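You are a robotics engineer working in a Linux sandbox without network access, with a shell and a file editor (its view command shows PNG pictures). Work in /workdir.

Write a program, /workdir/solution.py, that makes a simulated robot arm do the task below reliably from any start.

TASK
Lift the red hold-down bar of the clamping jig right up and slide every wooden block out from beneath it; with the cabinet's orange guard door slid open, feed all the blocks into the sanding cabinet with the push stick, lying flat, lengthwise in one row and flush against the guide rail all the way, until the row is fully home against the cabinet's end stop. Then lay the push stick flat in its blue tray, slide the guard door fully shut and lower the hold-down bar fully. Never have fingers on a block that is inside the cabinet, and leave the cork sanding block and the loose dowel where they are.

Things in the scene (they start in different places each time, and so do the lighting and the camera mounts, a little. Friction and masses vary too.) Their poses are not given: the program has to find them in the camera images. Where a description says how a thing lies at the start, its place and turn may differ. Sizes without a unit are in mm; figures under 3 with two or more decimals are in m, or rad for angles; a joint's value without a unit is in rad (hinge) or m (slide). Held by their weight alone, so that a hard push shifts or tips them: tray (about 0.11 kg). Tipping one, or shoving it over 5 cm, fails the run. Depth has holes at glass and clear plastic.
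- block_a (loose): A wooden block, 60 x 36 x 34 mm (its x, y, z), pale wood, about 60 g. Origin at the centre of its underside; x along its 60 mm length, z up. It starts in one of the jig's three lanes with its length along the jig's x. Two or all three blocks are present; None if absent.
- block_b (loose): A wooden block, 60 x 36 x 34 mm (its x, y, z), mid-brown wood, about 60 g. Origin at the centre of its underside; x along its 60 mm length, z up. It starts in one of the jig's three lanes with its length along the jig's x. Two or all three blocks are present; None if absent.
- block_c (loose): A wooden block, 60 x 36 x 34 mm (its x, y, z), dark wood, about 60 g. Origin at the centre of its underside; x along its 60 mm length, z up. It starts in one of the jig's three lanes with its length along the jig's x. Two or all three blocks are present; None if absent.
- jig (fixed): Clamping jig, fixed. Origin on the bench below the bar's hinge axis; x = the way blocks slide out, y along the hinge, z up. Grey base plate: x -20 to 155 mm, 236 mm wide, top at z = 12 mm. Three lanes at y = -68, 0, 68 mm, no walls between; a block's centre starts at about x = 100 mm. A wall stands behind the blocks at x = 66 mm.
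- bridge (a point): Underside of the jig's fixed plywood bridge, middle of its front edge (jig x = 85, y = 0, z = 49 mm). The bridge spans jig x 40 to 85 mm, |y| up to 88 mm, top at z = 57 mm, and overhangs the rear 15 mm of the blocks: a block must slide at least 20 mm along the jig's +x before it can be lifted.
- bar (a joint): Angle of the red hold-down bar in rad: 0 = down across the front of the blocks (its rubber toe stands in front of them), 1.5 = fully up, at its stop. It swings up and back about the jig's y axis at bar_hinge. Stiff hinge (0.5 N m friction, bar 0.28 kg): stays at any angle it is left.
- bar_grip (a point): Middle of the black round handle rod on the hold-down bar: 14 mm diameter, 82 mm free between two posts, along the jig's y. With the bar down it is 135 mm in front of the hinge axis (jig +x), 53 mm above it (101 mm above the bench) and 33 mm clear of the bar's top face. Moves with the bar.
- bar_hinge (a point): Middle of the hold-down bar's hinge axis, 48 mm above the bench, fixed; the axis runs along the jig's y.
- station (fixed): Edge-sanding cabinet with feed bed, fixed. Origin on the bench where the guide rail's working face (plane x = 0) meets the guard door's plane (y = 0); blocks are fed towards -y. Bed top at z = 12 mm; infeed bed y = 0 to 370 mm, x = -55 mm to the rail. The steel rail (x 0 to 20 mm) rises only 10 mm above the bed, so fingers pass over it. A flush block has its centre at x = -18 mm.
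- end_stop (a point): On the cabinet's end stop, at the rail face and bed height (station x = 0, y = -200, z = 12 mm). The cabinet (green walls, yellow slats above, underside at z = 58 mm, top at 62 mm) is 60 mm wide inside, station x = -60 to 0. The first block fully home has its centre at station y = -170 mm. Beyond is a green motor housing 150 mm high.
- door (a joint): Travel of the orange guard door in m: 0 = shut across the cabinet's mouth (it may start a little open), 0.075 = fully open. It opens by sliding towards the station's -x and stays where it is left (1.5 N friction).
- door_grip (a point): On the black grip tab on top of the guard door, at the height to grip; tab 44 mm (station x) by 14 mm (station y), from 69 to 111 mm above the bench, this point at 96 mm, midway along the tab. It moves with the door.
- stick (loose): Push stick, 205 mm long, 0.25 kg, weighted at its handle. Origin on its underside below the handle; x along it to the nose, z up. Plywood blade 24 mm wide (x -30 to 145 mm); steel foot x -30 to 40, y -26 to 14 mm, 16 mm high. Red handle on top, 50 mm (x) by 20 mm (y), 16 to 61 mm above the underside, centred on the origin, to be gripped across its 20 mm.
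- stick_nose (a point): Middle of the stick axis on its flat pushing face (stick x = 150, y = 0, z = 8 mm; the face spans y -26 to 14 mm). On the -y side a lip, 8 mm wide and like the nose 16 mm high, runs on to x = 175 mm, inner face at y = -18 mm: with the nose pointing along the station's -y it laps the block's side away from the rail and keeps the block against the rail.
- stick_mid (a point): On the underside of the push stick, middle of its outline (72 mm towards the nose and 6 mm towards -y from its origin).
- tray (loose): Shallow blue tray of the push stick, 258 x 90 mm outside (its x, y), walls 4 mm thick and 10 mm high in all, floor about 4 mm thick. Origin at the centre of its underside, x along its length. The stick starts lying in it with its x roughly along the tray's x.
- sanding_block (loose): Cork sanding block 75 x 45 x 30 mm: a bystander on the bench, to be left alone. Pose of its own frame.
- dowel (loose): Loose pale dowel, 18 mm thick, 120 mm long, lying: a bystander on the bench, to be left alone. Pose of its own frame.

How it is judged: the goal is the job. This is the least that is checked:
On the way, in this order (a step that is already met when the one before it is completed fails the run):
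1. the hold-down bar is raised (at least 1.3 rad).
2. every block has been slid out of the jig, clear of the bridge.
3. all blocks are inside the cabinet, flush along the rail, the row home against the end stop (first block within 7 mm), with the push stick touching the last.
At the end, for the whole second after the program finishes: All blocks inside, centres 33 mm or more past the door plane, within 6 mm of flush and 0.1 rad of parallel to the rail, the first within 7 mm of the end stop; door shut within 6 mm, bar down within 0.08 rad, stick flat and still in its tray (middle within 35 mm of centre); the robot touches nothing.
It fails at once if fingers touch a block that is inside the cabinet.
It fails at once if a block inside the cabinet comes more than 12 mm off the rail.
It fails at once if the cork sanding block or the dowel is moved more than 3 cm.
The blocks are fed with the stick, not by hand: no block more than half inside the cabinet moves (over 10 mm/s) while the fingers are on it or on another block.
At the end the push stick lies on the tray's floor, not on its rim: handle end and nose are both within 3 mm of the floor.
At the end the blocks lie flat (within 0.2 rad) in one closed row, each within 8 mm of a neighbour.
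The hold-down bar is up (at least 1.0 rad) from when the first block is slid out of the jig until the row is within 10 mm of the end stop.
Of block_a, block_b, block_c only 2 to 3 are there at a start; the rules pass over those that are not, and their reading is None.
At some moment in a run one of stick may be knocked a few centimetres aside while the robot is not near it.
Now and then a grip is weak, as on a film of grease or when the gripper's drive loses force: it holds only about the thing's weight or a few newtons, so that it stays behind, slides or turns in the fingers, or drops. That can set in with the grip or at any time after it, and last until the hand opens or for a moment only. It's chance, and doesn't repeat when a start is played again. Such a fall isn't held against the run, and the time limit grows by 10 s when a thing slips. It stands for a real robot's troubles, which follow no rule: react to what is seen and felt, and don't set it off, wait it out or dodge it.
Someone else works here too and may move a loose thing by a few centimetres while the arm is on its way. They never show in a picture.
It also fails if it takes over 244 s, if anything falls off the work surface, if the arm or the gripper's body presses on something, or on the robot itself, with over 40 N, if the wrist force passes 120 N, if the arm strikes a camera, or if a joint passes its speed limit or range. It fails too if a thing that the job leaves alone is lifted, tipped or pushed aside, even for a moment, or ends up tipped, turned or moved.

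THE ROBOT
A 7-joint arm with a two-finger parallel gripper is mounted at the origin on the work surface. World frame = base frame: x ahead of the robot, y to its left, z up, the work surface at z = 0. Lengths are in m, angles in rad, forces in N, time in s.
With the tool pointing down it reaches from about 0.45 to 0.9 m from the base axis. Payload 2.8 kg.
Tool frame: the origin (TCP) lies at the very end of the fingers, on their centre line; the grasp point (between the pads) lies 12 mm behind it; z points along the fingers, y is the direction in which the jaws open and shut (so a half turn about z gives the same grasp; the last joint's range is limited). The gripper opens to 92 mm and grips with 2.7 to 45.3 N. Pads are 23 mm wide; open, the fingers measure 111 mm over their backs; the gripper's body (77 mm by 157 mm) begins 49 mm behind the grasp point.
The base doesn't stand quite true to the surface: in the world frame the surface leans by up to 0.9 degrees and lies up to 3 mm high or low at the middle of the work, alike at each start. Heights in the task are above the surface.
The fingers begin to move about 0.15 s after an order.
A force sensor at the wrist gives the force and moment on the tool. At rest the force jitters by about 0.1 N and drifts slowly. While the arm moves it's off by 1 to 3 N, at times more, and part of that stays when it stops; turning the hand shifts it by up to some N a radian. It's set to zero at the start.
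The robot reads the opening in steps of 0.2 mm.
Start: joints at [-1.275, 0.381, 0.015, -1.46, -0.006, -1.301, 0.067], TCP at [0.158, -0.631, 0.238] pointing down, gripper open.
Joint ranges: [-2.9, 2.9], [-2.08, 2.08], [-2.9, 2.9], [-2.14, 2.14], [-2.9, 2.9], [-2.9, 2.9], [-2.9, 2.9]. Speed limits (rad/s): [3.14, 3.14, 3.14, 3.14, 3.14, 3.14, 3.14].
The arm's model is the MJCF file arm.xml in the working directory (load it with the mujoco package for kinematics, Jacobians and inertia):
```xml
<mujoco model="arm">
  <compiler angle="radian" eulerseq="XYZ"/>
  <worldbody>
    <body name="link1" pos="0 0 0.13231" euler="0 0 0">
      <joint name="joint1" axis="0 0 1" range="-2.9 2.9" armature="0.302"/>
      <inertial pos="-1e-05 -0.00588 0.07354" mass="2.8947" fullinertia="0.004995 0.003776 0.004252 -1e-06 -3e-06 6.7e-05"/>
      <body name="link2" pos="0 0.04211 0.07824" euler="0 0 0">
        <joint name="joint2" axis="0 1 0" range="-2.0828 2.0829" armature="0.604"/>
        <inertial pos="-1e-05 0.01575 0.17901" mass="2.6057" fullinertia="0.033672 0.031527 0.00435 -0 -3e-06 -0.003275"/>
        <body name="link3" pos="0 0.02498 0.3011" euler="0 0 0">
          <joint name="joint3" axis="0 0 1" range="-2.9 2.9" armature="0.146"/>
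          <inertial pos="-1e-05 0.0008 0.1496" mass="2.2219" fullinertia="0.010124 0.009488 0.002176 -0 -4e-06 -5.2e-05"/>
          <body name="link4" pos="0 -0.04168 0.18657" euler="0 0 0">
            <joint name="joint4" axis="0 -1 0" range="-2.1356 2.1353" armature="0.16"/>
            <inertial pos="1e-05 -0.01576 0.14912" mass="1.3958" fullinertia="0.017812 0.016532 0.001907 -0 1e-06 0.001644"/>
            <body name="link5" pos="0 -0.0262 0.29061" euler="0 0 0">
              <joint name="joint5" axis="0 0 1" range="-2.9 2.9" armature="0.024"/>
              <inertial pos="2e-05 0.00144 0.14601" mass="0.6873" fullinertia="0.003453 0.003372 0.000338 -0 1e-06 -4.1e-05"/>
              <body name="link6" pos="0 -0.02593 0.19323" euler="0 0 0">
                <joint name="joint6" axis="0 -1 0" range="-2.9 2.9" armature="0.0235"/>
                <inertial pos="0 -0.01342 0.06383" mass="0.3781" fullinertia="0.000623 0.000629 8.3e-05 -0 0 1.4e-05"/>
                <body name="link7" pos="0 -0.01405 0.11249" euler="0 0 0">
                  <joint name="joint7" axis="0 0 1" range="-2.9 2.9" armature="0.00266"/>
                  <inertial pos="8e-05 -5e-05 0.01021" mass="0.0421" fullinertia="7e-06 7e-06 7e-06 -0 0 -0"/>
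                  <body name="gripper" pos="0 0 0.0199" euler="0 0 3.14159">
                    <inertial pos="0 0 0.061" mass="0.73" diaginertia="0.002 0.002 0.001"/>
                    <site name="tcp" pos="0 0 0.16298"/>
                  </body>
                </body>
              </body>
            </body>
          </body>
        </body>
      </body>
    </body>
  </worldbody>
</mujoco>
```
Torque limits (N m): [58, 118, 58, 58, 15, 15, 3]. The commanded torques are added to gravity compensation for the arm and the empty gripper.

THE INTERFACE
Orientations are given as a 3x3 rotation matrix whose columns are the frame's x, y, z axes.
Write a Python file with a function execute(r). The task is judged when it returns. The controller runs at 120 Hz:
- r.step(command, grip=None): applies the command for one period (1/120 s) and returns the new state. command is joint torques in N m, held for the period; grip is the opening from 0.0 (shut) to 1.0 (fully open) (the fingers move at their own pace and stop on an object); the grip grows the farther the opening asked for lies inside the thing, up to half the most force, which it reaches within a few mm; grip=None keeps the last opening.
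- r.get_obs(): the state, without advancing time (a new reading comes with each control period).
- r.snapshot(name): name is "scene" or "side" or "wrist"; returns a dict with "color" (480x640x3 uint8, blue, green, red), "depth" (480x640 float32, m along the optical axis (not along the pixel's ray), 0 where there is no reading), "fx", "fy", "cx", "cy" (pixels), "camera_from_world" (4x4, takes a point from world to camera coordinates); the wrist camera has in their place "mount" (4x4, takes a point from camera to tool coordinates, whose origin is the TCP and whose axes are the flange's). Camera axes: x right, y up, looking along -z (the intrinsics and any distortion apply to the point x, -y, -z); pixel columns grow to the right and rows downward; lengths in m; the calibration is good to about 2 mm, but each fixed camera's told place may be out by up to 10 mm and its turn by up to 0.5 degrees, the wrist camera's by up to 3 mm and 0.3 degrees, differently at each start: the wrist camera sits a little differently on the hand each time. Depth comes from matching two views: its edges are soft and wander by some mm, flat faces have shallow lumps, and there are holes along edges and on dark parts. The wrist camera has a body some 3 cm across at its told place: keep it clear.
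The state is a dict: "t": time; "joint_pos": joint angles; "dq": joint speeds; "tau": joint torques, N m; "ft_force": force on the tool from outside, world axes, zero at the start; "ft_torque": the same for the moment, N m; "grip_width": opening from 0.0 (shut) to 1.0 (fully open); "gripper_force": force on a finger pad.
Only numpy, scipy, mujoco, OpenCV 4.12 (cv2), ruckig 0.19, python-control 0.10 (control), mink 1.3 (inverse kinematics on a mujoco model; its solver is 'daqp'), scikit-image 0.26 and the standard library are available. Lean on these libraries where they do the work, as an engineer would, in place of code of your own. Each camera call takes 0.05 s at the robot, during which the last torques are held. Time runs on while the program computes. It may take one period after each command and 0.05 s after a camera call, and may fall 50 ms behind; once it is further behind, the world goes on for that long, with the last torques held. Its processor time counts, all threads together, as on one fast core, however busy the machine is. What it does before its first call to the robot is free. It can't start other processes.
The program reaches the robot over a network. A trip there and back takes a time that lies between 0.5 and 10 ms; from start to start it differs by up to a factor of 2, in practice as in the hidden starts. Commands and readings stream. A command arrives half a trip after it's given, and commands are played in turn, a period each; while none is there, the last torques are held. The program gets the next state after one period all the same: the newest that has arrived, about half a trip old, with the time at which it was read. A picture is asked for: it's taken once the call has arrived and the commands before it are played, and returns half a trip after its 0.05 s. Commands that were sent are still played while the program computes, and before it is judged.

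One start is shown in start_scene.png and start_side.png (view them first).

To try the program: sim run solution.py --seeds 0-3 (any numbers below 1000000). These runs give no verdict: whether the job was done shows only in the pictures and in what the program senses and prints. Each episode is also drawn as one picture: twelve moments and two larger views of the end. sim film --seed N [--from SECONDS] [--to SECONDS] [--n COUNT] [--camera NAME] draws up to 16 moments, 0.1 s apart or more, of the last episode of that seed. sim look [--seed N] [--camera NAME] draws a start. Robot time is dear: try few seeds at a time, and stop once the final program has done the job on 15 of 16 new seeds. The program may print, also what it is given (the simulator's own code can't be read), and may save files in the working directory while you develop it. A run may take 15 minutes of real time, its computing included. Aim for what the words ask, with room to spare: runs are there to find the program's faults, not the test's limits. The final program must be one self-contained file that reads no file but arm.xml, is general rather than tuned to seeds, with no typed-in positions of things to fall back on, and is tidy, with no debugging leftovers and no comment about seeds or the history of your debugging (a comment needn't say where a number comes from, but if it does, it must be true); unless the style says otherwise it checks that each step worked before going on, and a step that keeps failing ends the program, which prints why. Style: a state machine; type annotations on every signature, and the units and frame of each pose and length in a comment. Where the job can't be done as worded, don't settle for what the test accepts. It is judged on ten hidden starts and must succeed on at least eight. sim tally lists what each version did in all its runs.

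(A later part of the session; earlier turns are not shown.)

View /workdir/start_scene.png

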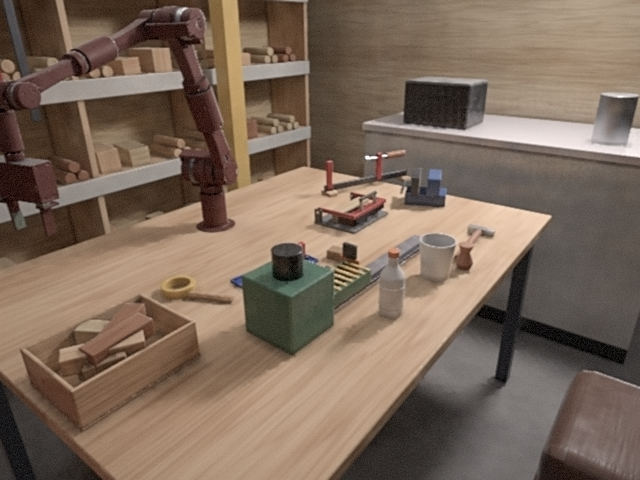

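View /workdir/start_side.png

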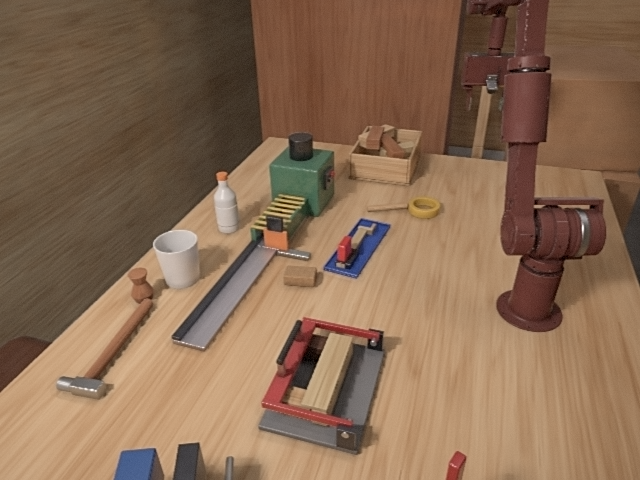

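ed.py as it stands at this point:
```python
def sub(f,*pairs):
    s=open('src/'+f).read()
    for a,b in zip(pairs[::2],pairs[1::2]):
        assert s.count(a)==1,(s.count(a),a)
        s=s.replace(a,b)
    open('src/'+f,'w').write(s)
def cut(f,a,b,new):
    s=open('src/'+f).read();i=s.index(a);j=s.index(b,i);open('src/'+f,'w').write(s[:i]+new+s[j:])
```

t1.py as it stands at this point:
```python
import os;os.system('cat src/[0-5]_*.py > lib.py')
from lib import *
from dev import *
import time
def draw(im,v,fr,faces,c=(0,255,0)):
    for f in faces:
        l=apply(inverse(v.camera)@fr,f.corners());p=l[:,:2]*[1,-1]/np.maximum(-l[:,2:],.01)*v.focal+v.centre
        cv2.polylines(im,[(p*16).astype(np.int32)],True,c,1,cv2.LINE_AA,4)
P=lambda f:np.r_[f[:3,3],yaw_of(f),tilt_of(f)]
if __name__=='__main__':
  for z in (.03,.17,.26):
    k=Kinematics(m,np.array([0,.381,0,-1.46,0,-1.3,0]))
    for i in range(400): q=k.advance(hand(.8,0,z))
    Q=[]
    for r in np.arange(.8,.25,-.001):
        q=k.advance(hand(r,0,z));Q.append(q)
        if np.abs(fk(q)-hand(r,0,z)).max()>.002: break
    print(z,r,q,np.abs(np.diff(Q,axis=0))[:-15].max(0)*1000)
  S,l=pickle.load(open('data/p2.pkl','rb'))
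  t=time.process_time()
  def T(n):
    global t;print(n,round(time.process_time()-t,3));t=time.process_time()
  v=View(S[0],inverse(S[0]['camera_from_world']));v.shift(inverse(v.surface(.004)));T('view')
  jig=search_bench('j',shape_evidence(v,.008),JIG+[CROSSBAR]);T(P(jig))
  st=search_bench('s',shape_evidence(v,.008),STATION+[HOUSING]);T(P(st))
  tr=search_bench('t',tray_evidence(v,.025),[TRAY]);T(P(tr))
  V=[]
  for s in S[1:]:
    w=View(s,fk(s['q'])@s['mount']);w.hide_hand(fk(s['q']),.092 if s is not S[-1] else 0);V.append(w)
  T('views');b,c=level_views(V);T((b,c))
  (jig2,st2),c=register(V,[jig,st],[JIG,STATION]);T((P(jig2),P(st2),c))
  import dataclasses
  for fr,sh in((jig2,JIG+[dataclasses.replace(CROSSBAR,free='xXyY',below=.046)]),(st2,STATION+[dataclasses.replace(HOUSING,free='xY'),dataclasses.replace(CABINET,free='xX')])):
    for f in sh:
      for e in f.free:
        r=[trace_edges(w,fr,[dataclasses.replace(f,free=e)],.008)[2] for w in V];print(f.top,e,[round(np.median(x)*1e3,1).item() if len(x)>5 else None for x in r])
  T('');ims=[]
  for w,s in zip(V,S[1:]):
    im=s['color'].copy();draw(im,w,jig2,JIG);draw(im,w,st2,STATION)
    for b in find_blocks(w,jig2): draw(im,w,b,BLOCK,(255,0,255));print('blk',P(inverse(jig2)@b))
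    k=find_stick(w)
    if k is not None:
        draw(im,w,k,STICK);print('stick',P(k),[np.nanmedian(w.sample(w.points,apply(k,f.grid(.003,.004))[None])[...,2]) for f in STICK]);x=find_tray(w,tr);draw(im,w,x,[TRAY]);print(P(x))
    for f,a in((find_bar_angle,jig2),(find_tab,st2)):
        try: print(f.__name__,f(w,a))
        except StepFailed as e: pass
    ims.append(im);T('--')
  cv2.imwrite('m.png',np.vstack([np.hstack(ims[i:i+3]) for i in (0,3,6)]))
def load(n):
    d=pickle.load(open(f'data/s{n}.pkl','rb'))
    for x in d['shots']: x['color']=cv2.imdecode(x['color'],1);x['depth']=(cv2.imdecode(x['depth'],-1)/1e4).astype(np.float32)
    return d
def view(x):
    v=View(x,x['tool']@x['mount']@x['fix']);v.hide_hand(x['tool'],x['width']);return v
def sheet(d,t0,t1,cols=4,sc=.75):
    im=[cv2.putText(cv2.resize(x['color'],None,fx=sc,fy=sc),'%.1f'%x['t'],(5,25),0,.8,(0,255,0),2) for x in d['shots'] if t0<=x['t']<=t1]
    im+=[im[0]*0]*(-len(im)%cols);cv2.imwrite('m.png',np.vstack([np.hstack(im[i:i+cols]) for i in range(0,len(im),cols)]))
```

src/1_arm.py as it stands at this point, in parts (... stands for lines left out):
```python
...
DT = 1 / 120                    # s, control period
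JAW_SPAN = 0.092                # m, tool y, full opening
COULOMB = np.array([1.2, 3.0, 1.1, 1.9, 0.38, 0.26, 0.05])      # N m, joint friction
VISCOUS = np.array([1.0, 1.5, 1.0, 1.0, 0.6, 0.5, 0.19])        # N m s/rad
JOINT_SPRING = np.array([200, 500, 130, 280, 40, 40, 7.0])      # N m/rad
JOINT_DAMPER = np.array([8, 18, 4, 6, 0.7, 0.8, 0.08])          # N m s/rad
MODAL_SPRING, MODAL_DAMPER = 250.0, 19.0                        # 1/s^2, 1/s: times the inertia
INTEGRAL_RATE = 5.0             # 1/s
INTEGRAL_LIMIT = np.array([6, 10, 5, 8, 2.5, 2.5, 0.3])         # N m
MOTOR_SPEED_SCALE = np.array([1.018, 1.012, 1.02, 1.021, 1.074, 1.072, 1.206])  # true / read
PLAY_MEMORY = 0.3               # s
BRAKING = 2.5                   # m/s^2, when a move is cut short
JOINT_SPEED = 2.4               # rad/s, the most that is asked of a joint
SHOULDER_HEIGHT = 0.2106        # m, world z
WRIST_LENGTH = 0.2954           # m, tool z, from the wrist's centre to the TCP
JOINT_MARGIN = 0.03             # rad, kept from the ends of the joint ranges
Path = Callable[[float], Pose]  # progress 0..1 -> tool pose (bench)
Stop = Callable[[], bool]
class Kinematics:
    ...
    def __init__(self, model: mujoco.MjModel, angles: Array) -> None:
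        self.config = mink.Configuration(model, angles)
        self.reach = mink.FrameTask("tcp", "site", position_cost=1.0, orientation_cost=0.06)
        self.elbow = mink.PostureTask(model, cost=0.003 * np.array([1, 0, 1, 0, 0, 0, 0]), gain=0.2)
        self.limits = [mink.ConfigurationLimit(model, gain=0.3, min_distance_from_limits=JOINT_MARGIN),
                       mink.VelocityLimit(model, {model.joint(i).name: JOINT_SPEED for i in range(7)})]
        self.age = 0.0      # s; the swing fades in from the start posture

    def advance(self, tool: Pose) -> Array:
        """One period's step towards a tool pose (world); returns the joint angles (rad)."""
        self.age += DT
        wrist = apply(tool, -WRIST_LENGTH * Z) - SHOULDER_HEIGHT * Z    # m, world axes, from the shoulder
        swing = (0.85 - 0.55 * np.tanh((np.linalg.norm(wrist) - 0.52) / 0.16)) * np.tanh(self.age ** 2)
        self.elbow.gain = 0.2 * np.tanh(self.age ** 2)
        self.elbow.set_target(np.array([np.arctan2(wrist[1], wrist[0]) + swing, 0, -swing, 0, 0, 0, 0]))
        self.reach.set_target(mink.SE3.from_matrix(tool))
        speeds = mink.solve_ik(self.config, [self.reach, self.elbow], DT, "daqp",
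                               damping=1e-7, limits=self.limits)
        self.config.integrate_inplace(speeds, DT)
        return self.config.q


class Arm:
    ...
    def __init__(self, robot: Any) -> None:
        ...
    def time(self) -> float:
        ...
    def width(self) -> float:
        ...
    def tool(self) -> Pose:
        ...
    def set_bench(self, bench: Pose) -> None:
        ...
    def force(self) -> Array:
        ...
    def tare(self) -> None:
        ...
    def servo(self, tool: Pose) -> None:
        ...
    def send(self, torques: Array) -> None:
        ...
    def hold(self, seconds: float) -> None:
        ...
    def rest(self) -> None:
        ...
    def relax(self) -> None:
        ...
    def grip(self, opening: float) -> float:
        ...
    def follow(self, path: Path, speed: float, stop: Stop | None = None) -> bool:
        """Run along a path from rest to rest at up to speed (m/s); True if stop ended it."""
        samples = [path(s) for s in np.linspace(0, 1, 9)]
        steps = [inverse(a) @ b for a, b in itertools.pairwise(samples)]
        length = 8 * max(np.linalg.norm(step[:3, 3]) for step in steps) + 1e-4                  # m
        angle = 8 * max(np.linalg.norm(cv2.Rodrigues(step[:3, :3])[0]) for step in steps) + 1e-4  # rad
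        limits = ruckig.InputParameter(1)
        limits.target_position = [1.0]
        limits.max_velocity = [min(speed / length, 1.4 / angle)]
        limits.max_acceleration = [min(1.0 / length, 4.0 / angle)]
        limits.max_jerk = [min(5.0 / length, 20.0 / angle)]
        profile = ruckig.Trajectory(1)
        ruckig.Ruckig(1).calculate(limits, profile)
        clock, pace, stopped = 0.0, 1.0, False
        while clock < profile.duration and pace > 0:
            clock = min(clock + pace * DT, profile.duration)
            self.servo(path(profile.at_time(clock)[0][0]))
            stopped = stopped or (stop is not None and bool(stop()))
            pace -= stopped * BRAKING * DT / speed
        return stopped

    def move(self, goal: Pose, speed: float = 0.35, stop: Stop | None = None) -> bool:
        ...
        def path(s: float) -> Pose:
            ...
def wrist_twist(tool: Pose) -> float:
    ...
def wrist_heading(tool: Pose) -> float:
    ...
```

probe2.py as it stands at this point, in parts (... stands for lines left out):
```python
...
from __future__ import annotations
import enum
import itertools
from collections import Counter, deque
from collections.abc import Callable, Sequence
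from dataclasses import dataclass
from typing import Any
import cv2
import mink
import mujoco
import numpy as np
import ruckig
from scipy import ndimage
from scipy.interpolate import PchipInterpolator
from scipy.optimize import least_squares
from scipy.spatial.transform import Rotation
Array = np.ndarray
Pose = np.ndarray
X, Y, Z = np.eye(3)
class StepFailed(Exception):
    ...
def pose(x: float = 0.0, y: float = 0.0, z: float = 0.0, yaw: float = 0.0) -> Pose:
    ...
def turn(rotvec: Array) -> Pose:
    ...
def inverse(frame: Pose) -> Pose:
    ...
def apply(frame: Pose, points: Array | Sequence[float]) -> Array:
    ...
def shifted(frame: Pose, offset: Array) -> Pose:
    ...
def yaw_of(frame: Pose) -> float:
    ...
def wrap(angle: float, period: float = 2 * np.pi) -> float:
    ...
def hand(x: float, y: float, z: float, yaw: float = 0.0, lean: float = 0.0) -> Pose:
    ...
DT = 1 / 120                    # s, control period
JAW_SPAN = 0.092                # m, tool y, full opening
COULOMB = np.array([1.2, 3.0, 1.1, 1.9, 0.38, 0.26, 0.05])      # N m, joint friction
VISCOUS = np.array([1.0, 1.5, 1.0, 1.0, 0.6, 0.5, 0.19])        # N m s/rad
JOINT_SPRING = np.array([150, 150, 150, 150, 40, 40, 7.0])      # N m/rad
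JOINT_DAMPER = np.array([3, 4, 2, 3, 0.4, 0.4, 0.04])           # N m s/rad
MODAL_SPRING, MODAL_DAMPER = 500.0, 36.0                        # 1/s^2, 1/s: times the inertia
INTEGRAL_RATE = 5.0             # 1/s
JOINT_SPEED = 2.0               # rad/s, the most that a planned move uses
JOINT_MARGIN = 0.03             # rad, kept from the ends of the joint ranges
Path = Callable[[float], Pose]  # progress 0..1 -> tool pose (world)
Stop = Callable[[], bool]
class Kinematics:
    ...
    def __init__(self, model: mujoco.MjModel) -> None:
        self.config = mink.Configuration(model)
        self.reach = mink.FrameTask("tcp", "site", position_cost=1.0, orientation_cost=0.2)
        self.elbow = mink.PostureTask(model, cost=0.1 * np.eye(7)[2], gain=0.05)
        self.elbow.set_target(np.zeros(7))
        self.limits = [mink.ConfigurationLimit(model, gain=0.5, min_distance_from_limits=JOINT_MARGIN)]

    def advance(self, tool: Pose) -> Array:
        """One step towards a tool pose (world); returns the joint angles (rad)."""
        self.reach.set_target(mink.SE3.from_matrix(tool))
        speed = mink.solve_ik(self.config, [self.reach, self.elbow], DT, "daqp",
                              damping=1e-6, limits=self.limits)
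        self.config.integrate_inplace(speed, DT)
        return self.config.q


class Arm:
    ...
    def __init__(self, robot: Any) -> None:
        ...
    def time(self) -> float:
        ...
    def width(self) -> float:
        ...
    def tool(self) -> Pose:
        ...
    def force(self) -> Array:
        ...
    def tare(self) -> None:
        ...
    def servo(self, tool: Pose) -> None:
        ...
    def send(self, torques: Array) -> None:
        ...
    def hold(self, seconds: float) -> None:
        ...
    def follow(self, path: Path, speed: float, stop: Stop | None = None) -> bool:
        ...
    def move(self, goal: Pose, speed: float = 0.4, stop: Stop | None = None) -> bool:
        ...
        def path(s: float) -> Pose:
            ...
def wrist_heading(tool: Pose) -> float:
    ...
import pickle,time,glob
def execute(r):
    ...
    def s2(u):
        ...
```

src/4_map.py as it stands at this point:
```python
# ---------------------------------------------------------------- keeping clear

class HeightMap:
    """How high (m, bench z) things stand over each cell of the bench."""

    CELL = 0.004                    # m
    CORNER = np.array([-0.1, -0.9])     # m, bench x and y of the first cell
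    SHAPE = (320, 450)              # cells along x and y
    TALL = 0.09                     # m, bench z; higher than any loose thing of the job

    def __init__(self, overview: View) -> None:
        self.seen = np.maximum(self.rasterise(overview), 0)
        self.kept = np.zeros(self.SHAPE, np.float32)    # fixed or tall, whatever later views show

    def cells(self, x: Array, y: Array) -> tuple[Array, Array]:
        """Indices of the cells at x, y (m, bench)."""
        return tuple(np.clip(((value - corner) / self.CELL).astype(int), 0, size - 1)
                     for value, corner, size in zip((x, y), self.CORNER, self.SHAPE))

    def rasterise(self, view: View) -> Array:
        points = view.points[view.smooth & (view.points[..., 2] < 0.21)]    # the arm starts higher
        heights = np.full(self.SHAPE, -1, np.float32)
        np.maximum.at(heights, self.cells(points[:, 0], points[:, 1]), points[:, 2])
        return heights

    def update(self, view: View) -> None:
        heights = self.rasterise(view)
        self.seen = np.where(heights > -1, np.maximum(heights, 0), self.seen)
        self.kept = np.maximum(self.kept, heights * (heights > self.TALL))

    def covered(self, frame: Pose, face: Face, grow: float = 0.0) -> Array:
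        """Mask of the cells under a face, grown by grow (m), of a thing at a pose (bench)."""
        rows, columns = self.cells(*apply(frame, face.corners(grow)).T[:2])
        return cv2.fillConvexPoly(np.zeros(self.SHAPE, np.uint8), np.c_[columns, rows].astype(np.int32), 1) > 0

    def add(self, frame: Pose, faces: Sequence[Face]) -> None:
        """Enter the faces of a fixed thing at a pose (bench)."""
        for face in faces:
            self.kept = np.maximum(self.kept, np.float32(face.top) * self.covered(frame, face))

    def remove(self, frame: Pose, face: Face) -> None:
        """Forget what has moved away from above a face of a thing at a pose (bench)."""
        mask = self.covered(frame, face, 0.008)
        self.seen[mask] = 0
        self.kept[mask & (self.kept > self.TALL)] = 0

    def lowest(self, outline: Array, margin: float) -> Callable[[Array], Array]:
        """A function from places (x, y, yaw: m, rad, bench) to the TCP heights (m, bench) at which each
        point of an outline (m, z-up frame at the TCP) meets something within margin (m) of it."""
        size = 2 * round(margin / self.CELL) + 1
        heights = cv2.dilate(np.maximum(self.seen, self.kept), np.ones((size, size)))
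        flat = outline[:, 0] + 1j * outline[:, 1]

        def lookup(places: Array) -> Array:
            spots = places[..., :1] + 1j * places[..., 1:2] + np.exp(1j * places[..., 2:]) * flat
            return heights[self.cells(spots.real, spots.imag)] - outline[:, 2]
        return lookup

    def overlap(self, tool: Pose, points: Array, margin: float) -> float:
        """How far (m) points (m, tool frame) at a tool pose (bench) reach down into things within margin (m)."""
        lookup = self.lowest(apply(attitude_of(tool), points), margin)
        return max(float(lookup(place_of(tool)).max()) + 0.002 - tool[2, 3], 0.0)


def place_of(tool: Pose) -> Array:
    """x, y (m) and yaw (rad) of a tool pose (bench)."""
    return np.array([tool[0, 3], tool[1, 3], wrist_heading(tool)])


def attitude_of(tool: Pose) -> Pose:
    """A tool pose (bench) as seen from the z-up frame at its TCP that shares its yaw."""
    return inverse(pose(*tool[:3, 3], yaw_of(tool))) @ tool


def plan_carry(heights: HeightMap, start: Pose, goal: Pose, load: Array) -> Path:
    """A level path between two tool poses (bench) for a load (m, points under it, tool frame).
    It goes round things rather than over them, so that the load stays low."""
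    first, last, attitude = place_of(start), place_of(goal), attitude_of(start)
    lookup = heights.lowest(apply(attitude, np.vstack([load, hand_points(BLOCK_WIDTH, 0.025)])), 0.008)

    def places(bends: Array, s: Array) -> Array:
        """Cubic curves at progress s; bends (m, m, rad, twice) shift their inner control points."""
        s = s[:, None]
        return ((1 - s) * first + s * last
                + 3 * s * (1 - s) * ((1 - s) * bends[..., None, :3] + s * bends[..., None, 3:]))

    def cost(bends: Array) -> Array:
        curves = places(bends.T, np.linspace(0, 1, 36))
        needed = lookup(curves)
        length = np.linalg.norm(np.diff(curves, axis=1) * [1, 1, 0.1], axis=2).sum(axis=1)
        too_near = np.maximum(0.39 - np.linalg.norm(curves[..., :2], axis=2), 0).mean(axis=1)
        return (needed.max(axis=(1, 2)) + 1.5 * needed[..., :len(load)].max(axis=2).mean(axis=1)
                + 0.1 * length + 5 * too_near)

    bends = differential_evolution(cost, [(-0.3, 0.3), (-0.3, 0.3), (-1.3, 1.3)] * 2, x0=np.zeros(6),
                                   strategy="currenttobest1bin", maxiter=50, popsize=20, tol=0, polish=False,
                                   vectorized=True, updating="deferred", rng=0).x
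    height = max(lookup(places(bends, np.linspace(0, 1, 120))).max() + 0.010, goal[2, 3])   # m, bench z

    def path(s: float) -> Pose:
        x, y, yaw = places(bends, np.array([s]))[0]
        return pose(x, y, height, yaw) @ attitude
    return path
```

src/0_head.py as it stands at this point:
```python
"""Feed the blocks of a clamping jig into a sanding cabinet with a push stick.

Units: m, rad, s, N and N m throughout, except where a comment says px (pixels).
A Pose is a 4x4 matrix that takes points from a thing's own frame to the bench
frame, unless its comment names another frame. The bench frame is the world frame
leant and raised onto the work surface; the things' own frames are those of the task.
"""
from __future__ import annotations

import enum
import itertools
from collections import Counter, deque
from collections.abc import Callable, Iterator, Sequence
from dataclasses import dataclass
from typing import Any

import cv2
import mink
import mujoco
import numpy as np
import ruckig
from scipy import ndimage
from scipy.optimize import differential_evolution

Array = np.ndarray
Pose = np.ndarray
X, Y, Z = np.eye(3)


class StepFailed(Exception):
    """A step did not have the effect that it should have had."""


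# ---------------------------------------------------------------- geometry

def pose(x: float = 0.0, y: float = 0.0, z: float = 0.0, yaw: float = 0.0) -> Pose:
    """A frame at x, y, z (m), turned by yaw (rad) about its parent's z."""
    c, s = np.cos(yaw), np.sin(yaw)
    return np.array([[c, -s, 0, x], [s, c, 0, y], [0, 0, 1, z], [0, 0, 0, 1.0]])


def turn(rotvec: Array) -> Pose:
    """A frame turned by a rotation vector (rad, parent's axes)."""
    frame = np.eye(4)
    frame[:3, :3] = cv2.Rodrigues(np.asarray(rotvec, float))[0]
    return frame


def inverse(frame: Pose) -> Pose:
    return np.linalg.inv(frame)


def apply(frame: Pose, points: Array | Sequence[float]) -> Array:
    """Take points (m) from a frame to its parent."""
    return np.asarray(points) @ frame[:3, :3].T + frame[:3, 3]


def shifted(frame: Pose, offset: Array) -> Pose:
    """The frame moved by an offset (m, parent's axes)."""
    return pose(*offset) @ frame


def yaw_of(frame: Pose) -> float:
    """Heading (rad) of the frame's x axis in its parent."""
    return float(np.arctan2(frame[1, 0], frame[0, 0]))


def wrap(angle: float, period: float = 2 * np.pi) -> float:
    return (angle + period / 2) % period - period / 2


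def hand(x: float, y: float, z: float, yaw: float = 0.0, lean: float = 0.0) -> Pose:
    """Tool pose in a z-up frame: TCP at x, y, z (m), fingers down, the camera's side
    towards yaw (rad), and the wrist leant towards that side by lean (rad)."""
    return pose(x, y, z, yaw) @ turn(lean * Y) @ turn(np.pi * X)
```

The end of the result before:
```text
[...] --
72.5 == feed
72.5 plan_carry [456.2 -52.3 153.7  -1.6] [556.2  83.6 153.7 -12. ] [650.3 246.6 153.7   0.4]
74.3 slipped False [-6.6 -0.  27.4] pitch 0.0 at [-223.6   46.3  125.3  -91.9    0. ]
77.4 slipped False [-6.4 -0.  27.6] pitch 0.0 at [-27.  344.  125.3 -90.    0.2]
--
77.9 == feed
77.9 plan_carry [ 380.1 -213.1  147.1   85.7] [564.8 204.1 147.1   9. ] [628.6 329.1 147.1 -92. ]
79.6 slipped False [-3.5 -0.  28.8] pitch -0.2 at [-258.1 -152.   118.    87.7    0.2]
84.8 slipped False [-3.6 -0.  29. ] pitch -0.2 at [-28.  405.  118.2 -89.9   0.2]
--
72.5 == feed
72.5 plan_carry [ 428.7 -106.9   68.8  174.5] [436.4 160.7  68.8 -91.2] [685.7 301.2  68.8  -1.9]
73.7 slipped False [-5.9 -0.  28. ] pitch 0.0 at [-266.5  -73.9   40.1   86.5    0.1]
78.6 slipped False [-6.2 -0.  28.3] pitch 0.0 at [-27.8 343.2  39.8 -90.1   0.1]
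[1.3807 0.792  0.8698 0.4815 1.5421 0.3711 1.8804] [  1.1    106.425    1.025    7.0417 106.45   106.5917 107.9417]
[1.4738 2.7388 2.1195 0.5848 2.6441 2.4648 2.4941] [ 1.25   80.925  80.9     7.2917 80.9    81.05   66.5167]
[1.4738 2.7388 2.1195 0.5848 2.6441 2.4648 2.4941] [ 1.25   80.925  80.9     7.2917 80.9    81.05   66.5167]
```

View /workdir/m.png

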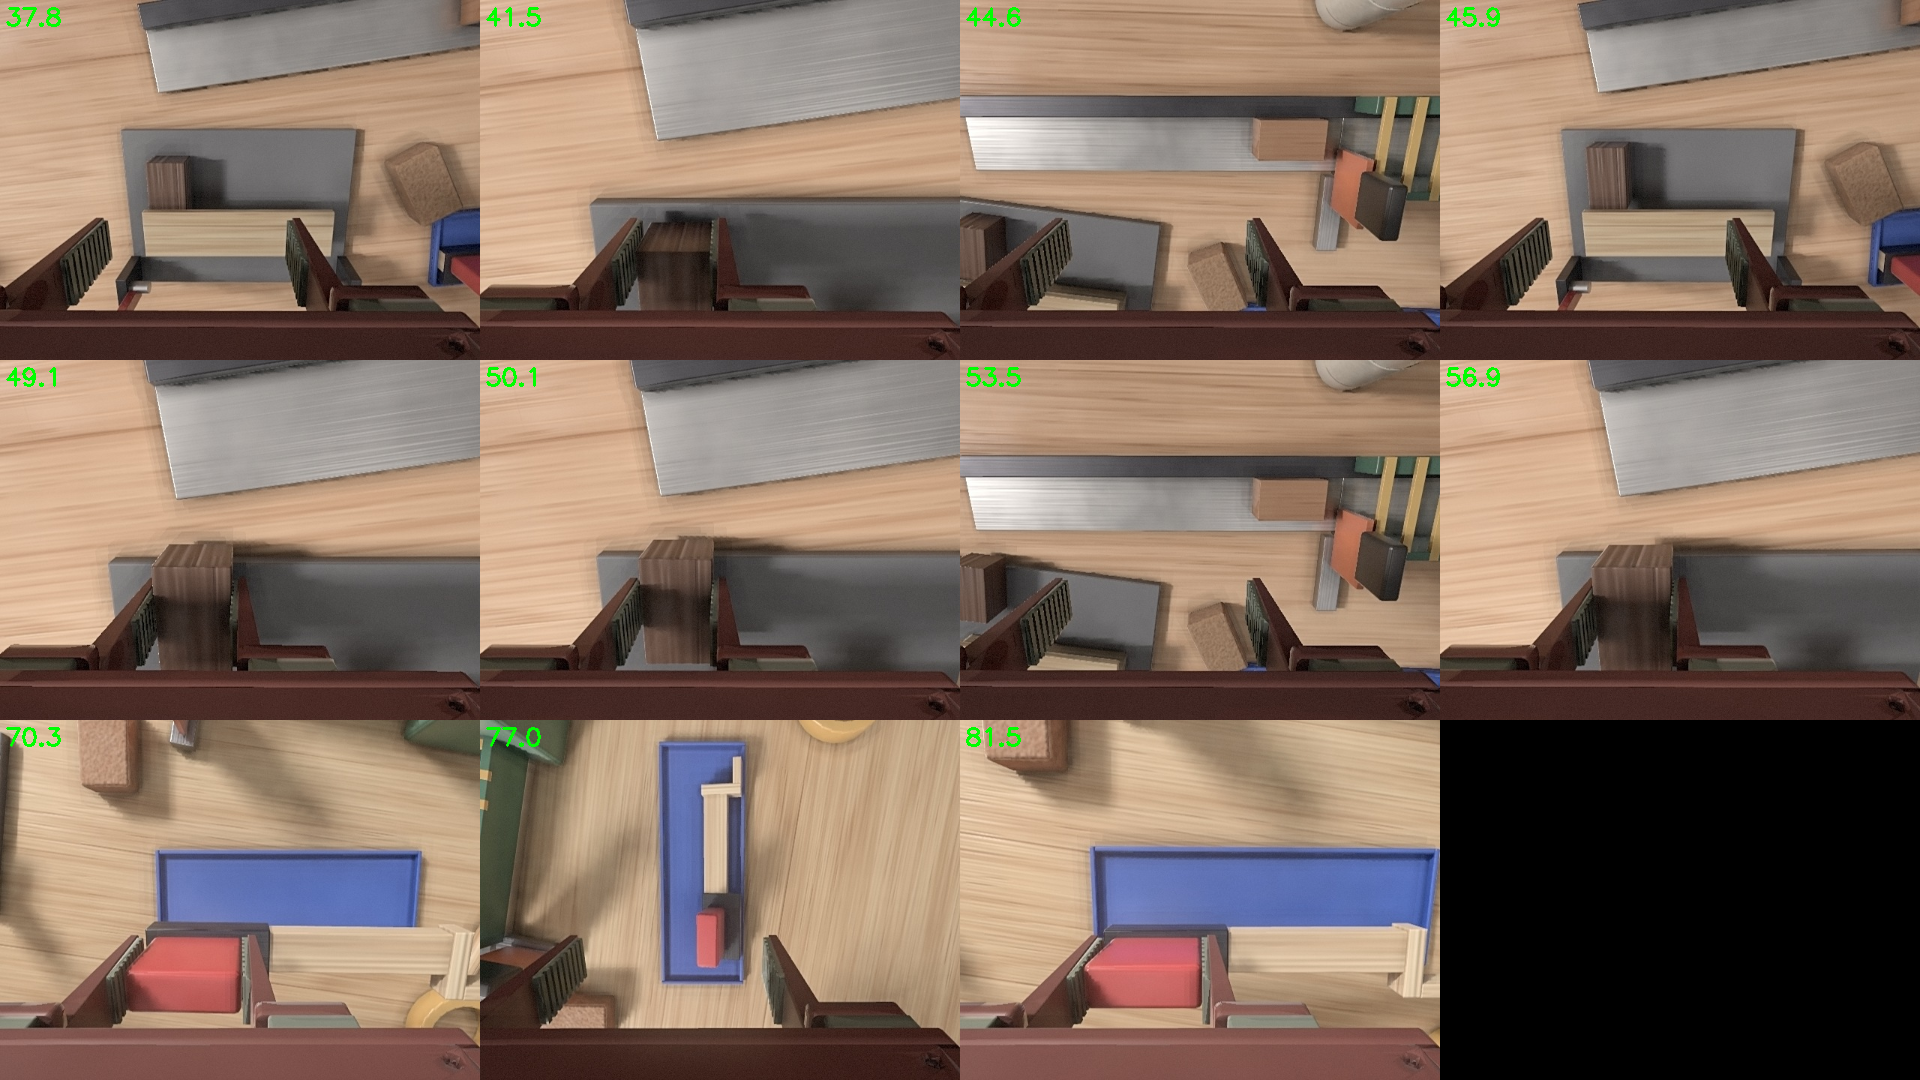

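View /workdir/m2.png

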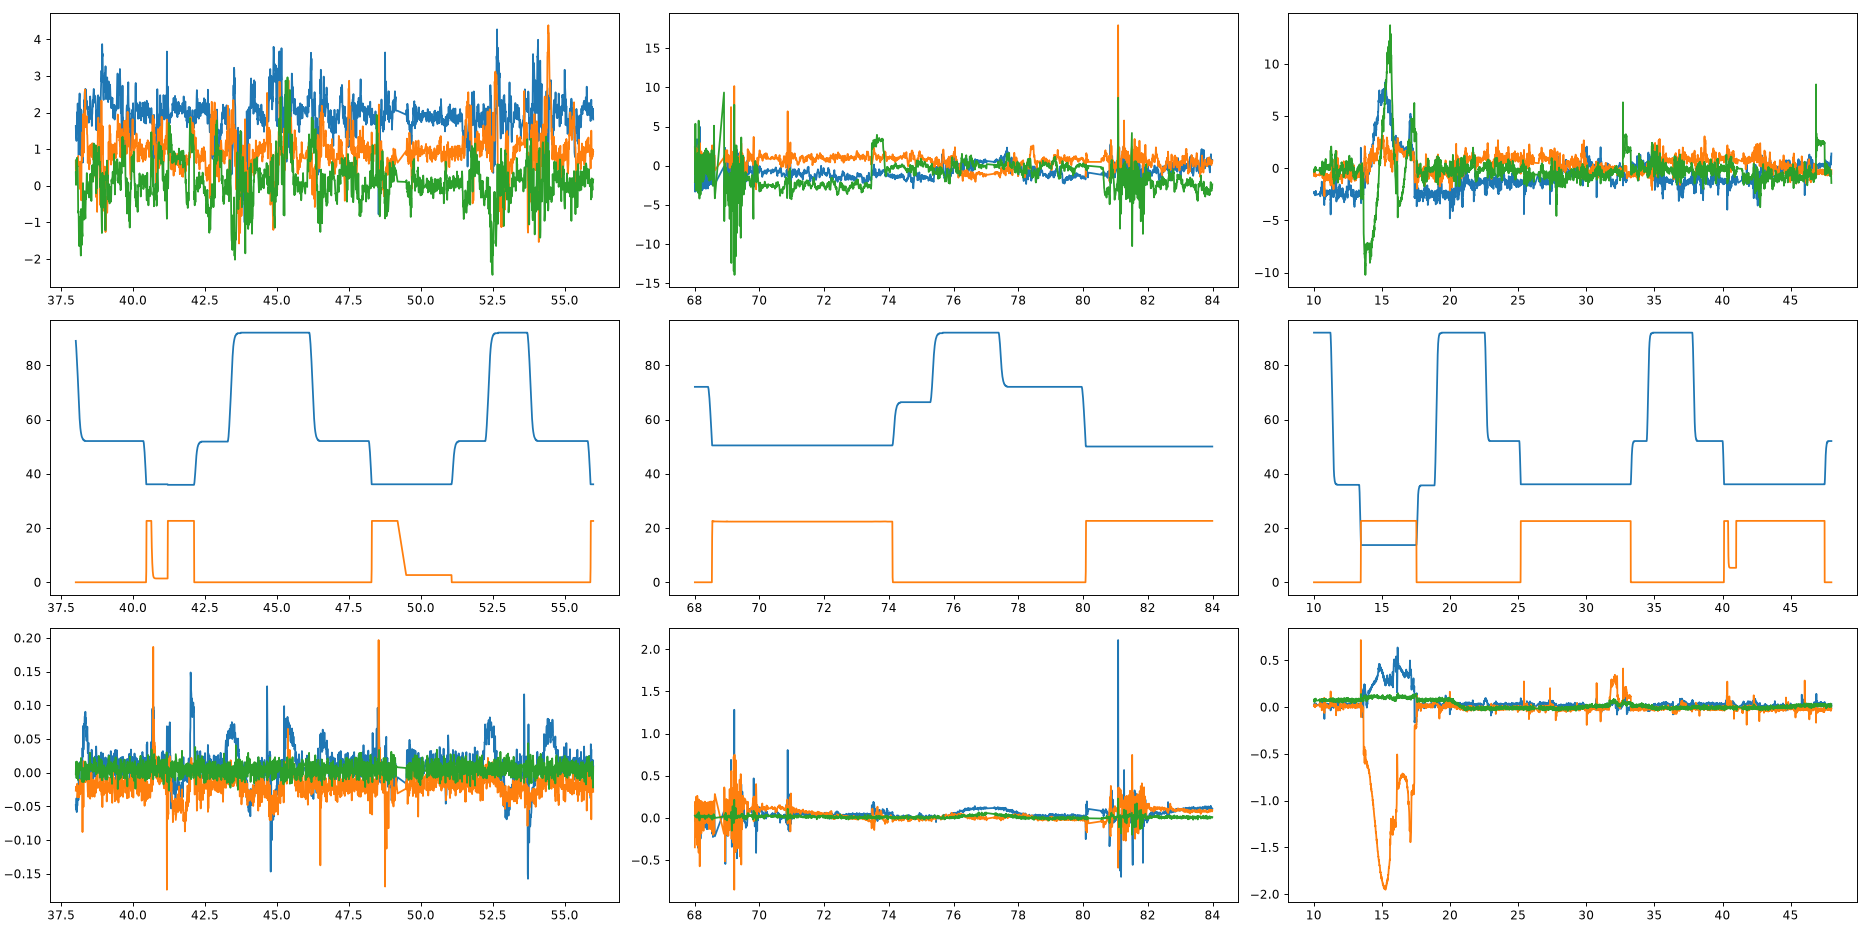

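```bash
cd /workdir; cat > weak.py <<'E'
import pickle,sys,numpy as np
from scipy import ndimage
for n in sys.argv[1:]:
    l=pickle.load(open(f'data/s{n}.pkl','rb'))['log'];k,c=ndimage.label((l[:,22]>.05)&(l[:,22]<19))
    print(n,[f't={x[0,0]:.1f} dur={x[-1,0]-x[0,0]:.1f} w={x[0,21]:.0f} f={np.median(x[:,22]):.1f}' for x in (l[k==i] for i in range(1,c+1)) if len(x)>10])
E
python weak.py 1 2 3 4 5 6 7 8 9 11 12 22 31 32 42
python - <<'E'
from ed import *
sub('1_arm.py',"orientation_cost=0.06","orientation_cost=0.2","cost=0.003 *","cost=0.01 *","damping=1e-7","damping=1e-6",
'''        wrist = apply(tool, -WRIST_LENGTH * Z) - SHOULDER_HEIGHT * Z    # m, world axes, from the shoulder
''','''        wrist = apply(tool, -WRIST_LENGTH * Z) - SHOULDER_HEIGHT * Z    # m, world axes, from the shoulder
        radius = np.hypot(wrist[0], wrist[1])
        nearest = 0.403 - 1.6 * wrist[2] ** 3                           # m, least radius with the elbow in range
        tilt = 0.006 * np.logaddexp(0, (nearest - radius) / 0.006) / WRIST_LENGTH       # rad
        at_tcp = pose(*tool[:3, 3])
        tool = at_tcp @ turn(tilt * np.cross(Z, wrist) / radius) @ inverse(at_tcp) @ tool
''')
cut('4_map.py',"def plan_carry","    return path\n",'''def plan_carry(heights: HeightMap, start: Pose, goal: Pose, load: Array, floor: float) -> Path:
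    """A path from above one tool pose (bench) to above another for a load (m, points under it, tool
    frame), which stays above floor (m, bench z). It goes round things rather than over them."""
    first, last, attitude = place_of(start), place_of(goal), attitude_of(start)
    outline = apply(attitude, np.vstack([load, hand_points(BLOCK_WIDTH, 0.025)]))
    hang = -outline[:, 2].min()     # m, from the TCP down to the load's underside

    pitch, room = np.array([0.012, 0.012, 0.1]), np.array([0.096, 0.06, 0.8])     # m, m, rad
    corner = np.minimum(first, last) - room
    shape = np.ceil((abs(last - first) + 2 * room) / pitch).astype(int)
    grid = corner + pitch * np.moveaxis(np.indices(shape), 0, -1)
    roomy = heights.lowest(outline, 0.016)
    under = np.array([roomy(layer).max(axis=-1) for layer in grid]) - hang      # m, bench z
    too_near = np.maximum(0.41 - np.linalg.norm(grid[..., :2], axis=-1), 0)     # m, to the arm's base
    route, _ = route_through_array(1 + (under / 0.015) ** 2 + (too_near / 0.015) ** 2,
                                   *(np.round((end - corner) / pitch).astype(int) for end in (first, last)))
    places = np.vstack([first, corner + pitch * np.reshape(route[1:-1], (-1, 3)), last])
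    progress = np.linspace(0, 1, 4 * len(places))
    places = make_interp_spline(np.linspace(0, 1, len(places)), places, k=1)(progress)
    places = np.pad(places, ((30, 30), (0, 0)), "reflect", reflect_type="odd")  # smoothing keeps the ends
    places = ndimage.gaussian_filter1d(places, 7, axis=0)[30:-30]
    needed = np.maximum(heights.lowest(outline, 0.008)(places).max(axis=1) + 0.010, floor + hang)
    lifted = ndimage.gaussian_filter1d(ndimage.maximum_filter1d(needed, 49), 10, mode="nearest")
    curve = make_interp_spline(progress, np.c_[places[:, :2], lifted, places[:, 2]])
''')
sub('4_map.py',"    return path\n","    return lambda s: pose(*curve(s)) @ attitude\n")
sub('0_head.py',"from scipy.optimize import differential_evolution","from scipy.interpolate import make_interp_spline\nfrom skimage.graph import route_through_array")
sub('1_arm.py',"np.linspace(0, 1, 9)","np.linspace(0, 1, 17)","length = 8 *","length = 16 *","angle = 8 *","angle = 16 *")
E
cat > t6.py <<'E'
from t1 import *
np.set_printoptions(precision=2)
class R:
    def get_obs(s): return dict(t=0,joint_pos=np.array([-1.275,.381,.015,-1.46,-.006,-1.301,.067]))
a=Arm(R());Q=[]
def servo(T): Q.append(a.ik.advance(T));a.target=T
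a.servo=servo;a.move(hand(.55,0,.24));a.hold(1)
for r in (.42,.39,.36,.33):
  for p in ((r,0,.24,-1.5,-.2),(r,0,.03,-1.5),(r,0,.24,-1.5),(r,0,.03,0,-.15),(.6,.1,.03,-1.5),(r,0,.17,1.5),(.6,0,.24)):
    Q.clear();a.move(hand(*p));a.hold(.2);q=np.array(Q);e=inverse(a.target)@fk(q[-1])
    print(p,'v %.2f a %.0f q4 %.3f err %.1f tilt %.1f'%(abs(np.diff(q,axis=0)).max()*120,abs(np.diff(q,2,axis=0)).max()*14400,q[:,3].min(),np.linalg.norm(e[:3,3])*1e3,np.degrees(tilt_of(e))))
import matplotlib.pyplot as plt
f,A=plt.subplots(2,5,figsize=(22,13));H=HeightMap.__new__(HeightMap)
for n,a in zip((2,8,9,11,12,22,31,32,42,7),A.ravel()):
    d=load(n);st=d['station'];j=Job.__new__(Job);j.station=st;j.jig=d['jig'];j.tray=d['tray']@pose(yaw=np.pi*(n in(31,32)));H.seen,H.kept=d['seen'],d['kept'];j.heights=H;j.map_bar(1.5)
    H.remove(st@pose(-.03),TAB);H.add(st@pose(-.105),[TAB]);H.remove(j.tray,TRAY);g=STICK_GRIPS[n in(2,9,22,32,42)][0];H.add(st,[Face(-.036,0,.026,.214,.046)])
    t=time.process_time();p=plan_carry(H,j.in_tray()@g,j.in_lane_at(.26,.01)@g,apply(inverse(g),STICK_OUTLINE.grid(.016)),.038);print(n,time.process_time()-t,np.array([p(s)[2,3]-.028 for s in np.linspace(0,1,12)])*1e3)
    a.imshow(np.maximum(H.seen,H.kept).T,origin='lower',extent=(-.1,1.18,-.9,.9),vmax=.12,cmap='turbo');a.set_xlim(.2,.95);a.set_ylim(-.5,.6)
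    for s in np.linspace(0,1,14): c=apply(p(s)@inverse(g),STICK_OUTLINE.corners());a.fill(c[:,0],c[:,1],fill=False,ec='w')
plt.tight_layout();plt.savefig('m.png',dpi=85)
E
OMP_NUM_THREADS=1 python t6.py
```

View /workdir/m.png

```text
1 []
2 []
3 ['t=46.8 dur=0.1 w=36 f=5.5', 't=103.1 dur=0.1 w=14 f=0.7']
4 ['t=119.4 dur=0.2 w=13 f=1.5']
5 []
6 ['t=41.8 dur=0.6 w=36 f=6.4']
7 []
8 ['t=44.2 dur=0.1 w=36 f=6.2']
9 ['t=35.5 dur=1.4 w=0 f=0.1', 't=55.2 dur=1.3 w=0 f=0.1']
11 ['t=40.6 dur=0.6 w=36 f=1.4', 't=49.5 dur=1.6 w=36 f=2.7']
12 []
22 ['t=35.0 dur=1.7 w=0 f=0.1', 't=54.6 dur=1.0 w=0 f=0.1']
31 []
32 ['t=53.1 dur=1.0 w=0 f=0.1']
42 ['t=40.4 dur=0.6 w=36 f=5.3', 't=50.5 dur=1.6 w=0 f=0.1']
(0.42, 0, 0.24, -1.5, -0.2) v 1.87 a 5 q4 -1.926 err 0.0 tilt 0.0
(0.42, 0, 0.03, -1.5) v 2.35 a 8 q4 -2.038 err 0.0 tilt 0.0
(0.42, 0, 0.24, -1.5) v 1.89 a 6 q4 -2.038 err 0.0 tilt 0.0
(0.42, 0, 0.03, 0, -0.15) v 2.40 a 47 q4 -2.085 err 0.0 tilt 4.9
(0.6, 0.1, 0.03, -1.5) v 2.25 a 7 q4 -2.072 err 0.0 tilt 0.0
(0.42, 0, 0.17, 1.5) v 1.48 a 4 q4 -1.973 err 0.0 tilt 0.0
(0.6, 0, 0.24) v 1.41 a 4 q4 -1.973 err 0.0 tilt 0.0
(0.39, 0, 0.24, -1.5, -0.2) v 2.06 a 6 q4 -1.985 err 0.0 tilt 0.0
(0.39, 0, 0.03, -1.5) v 2.40 a 26 q4 -2.080 err 0.0 tilt 2.2
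(0.39, 0, 0.24, -1.5) v 2.40 a 10 q4 -2.076 err 0.0 tilt 0.0
(0.39, 0, 0.03, 0, -0.15) v 2.40 a 56 q4 -2.092 err 0.0 tilt 10.7
(0.6, 0.1, 0.03, -1.5) v 2.23 a 11 q4 -2.073 err 0.0 tilt 0.0
(0.39, 0, 0.17, 1.5) v 1.49 a 4 q4 -2.038 err 0.0 tilt 0.1
(0.6, 0, 0.24) v 1.40 a 4 q4 -2.038 err 0.0 tilt 0.0
(0.36, 0, 0.24, -1.5, -0.2) v 2.27 a 7 q4 -2.043 err 0.0 tilt 0.2
(0.36, 0, 0.03, -1.5) v 2.40 a 37 q4 -2.086 err 0.0 tilt 7.9
(0.36, 0, 0.24, -1.5) v 2.40 a 312 q4 -2.079 err 0.0 tilt 0.2
(0.36, 0, 0.03, 0, -0.15) v 2.40 a 58 q4 -2.095 err 0.0 tilt 16.5
(0.6, 0.1, 0.03, -1.5) v 2.22 a 14 q4 -2.074 err 0.0 tilt 0.0
(0.36, 0, 0.17, 1.5) v 1.51 a 4 q4 -2.067 err 0.0 tilt 3.3
(0.6, 0, 0.24) v 1.38 a 7 q4 -2.066 err 0.0 tilt 0.0
(0.33, 0, 0.24, -1.5, -0.2) v 2.40 a 20 q4 -2.063 err 0.0 tilt 3.9
(0.33, 0, 0.03, -1.5) v 2.40 a 47 q4 -2.089 err 0.0 tilt 13.7
(0.33, 0, 0.24, -1.5) v 2.40 a 313 q4 -2.083 err 0.1 tilt 3.6
(0.33, 0, 0.03, 0, -0.15) v 2.40 a 76 q4 -2.088 err 0.0 tilt 22.3
(0.6, 0.1, 0.03, -1.5) v 2.23 a 17 q4 -2.080 err 0.0 tilt 0.0
(0.33, 0, 0.17, 1.5) v 1.53 a 4 q4 -2.069 err 0.0 tilt 9.0
(0.6, 0, 0.24) v 1.36 a 15 q4 -2.066 err 0.0 tilt 0.0
2 0.10705489600000018 [38.   38.   38.   38.01 38.79 41.11 56.53 77.87 71.43 44.7  52.78 55.98]
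8 0.08452317199999992 [38. 38. 38. 38. 38. 38. 38. 38. 38. 38. 38. 38.]
9 0.11062012399999954 [38.   38.   38.04 38.82 40.2  40.47 40.47 40.08 38.61 38.02 38.   38.  ]
11 0.0851597110000002 [ 38.23  39.75  47.96  86.9  116.39 117.84 101.46  67.33  42.89  38.17  38.    38.  ]
12 0.10174820399999973 [ 40.15  74.34 117.14 117.22  87.95  79.07  79.    77.07  56.09  39.08  38.    38.  ]
22 0.07629097299999987 [40.89 40.89 40.89 40.89 40.89 40.88 40.84 40.81 40.76 40.25 38.93 38.12]
31 0.3413284800000014 [ 38.    38.    38.    38.    38.03  44.78 104.84 115.19  57.98  40.87  40.39  38.25]
32 0.342515573 [38. 38. 38. 38. 38. 38. 38. 38. 38. 38. 38. 38.]
42 0.10216243900000066 [38. 38. 38. 38. 38. 38. 38. 38. 38. 38. 38. 38.]
7 0.07035197299999929 [38.01 38.18 38.8  39.52 39.76 39.69 39.19 38.42 38.05 38.   38.   38.  ]
```

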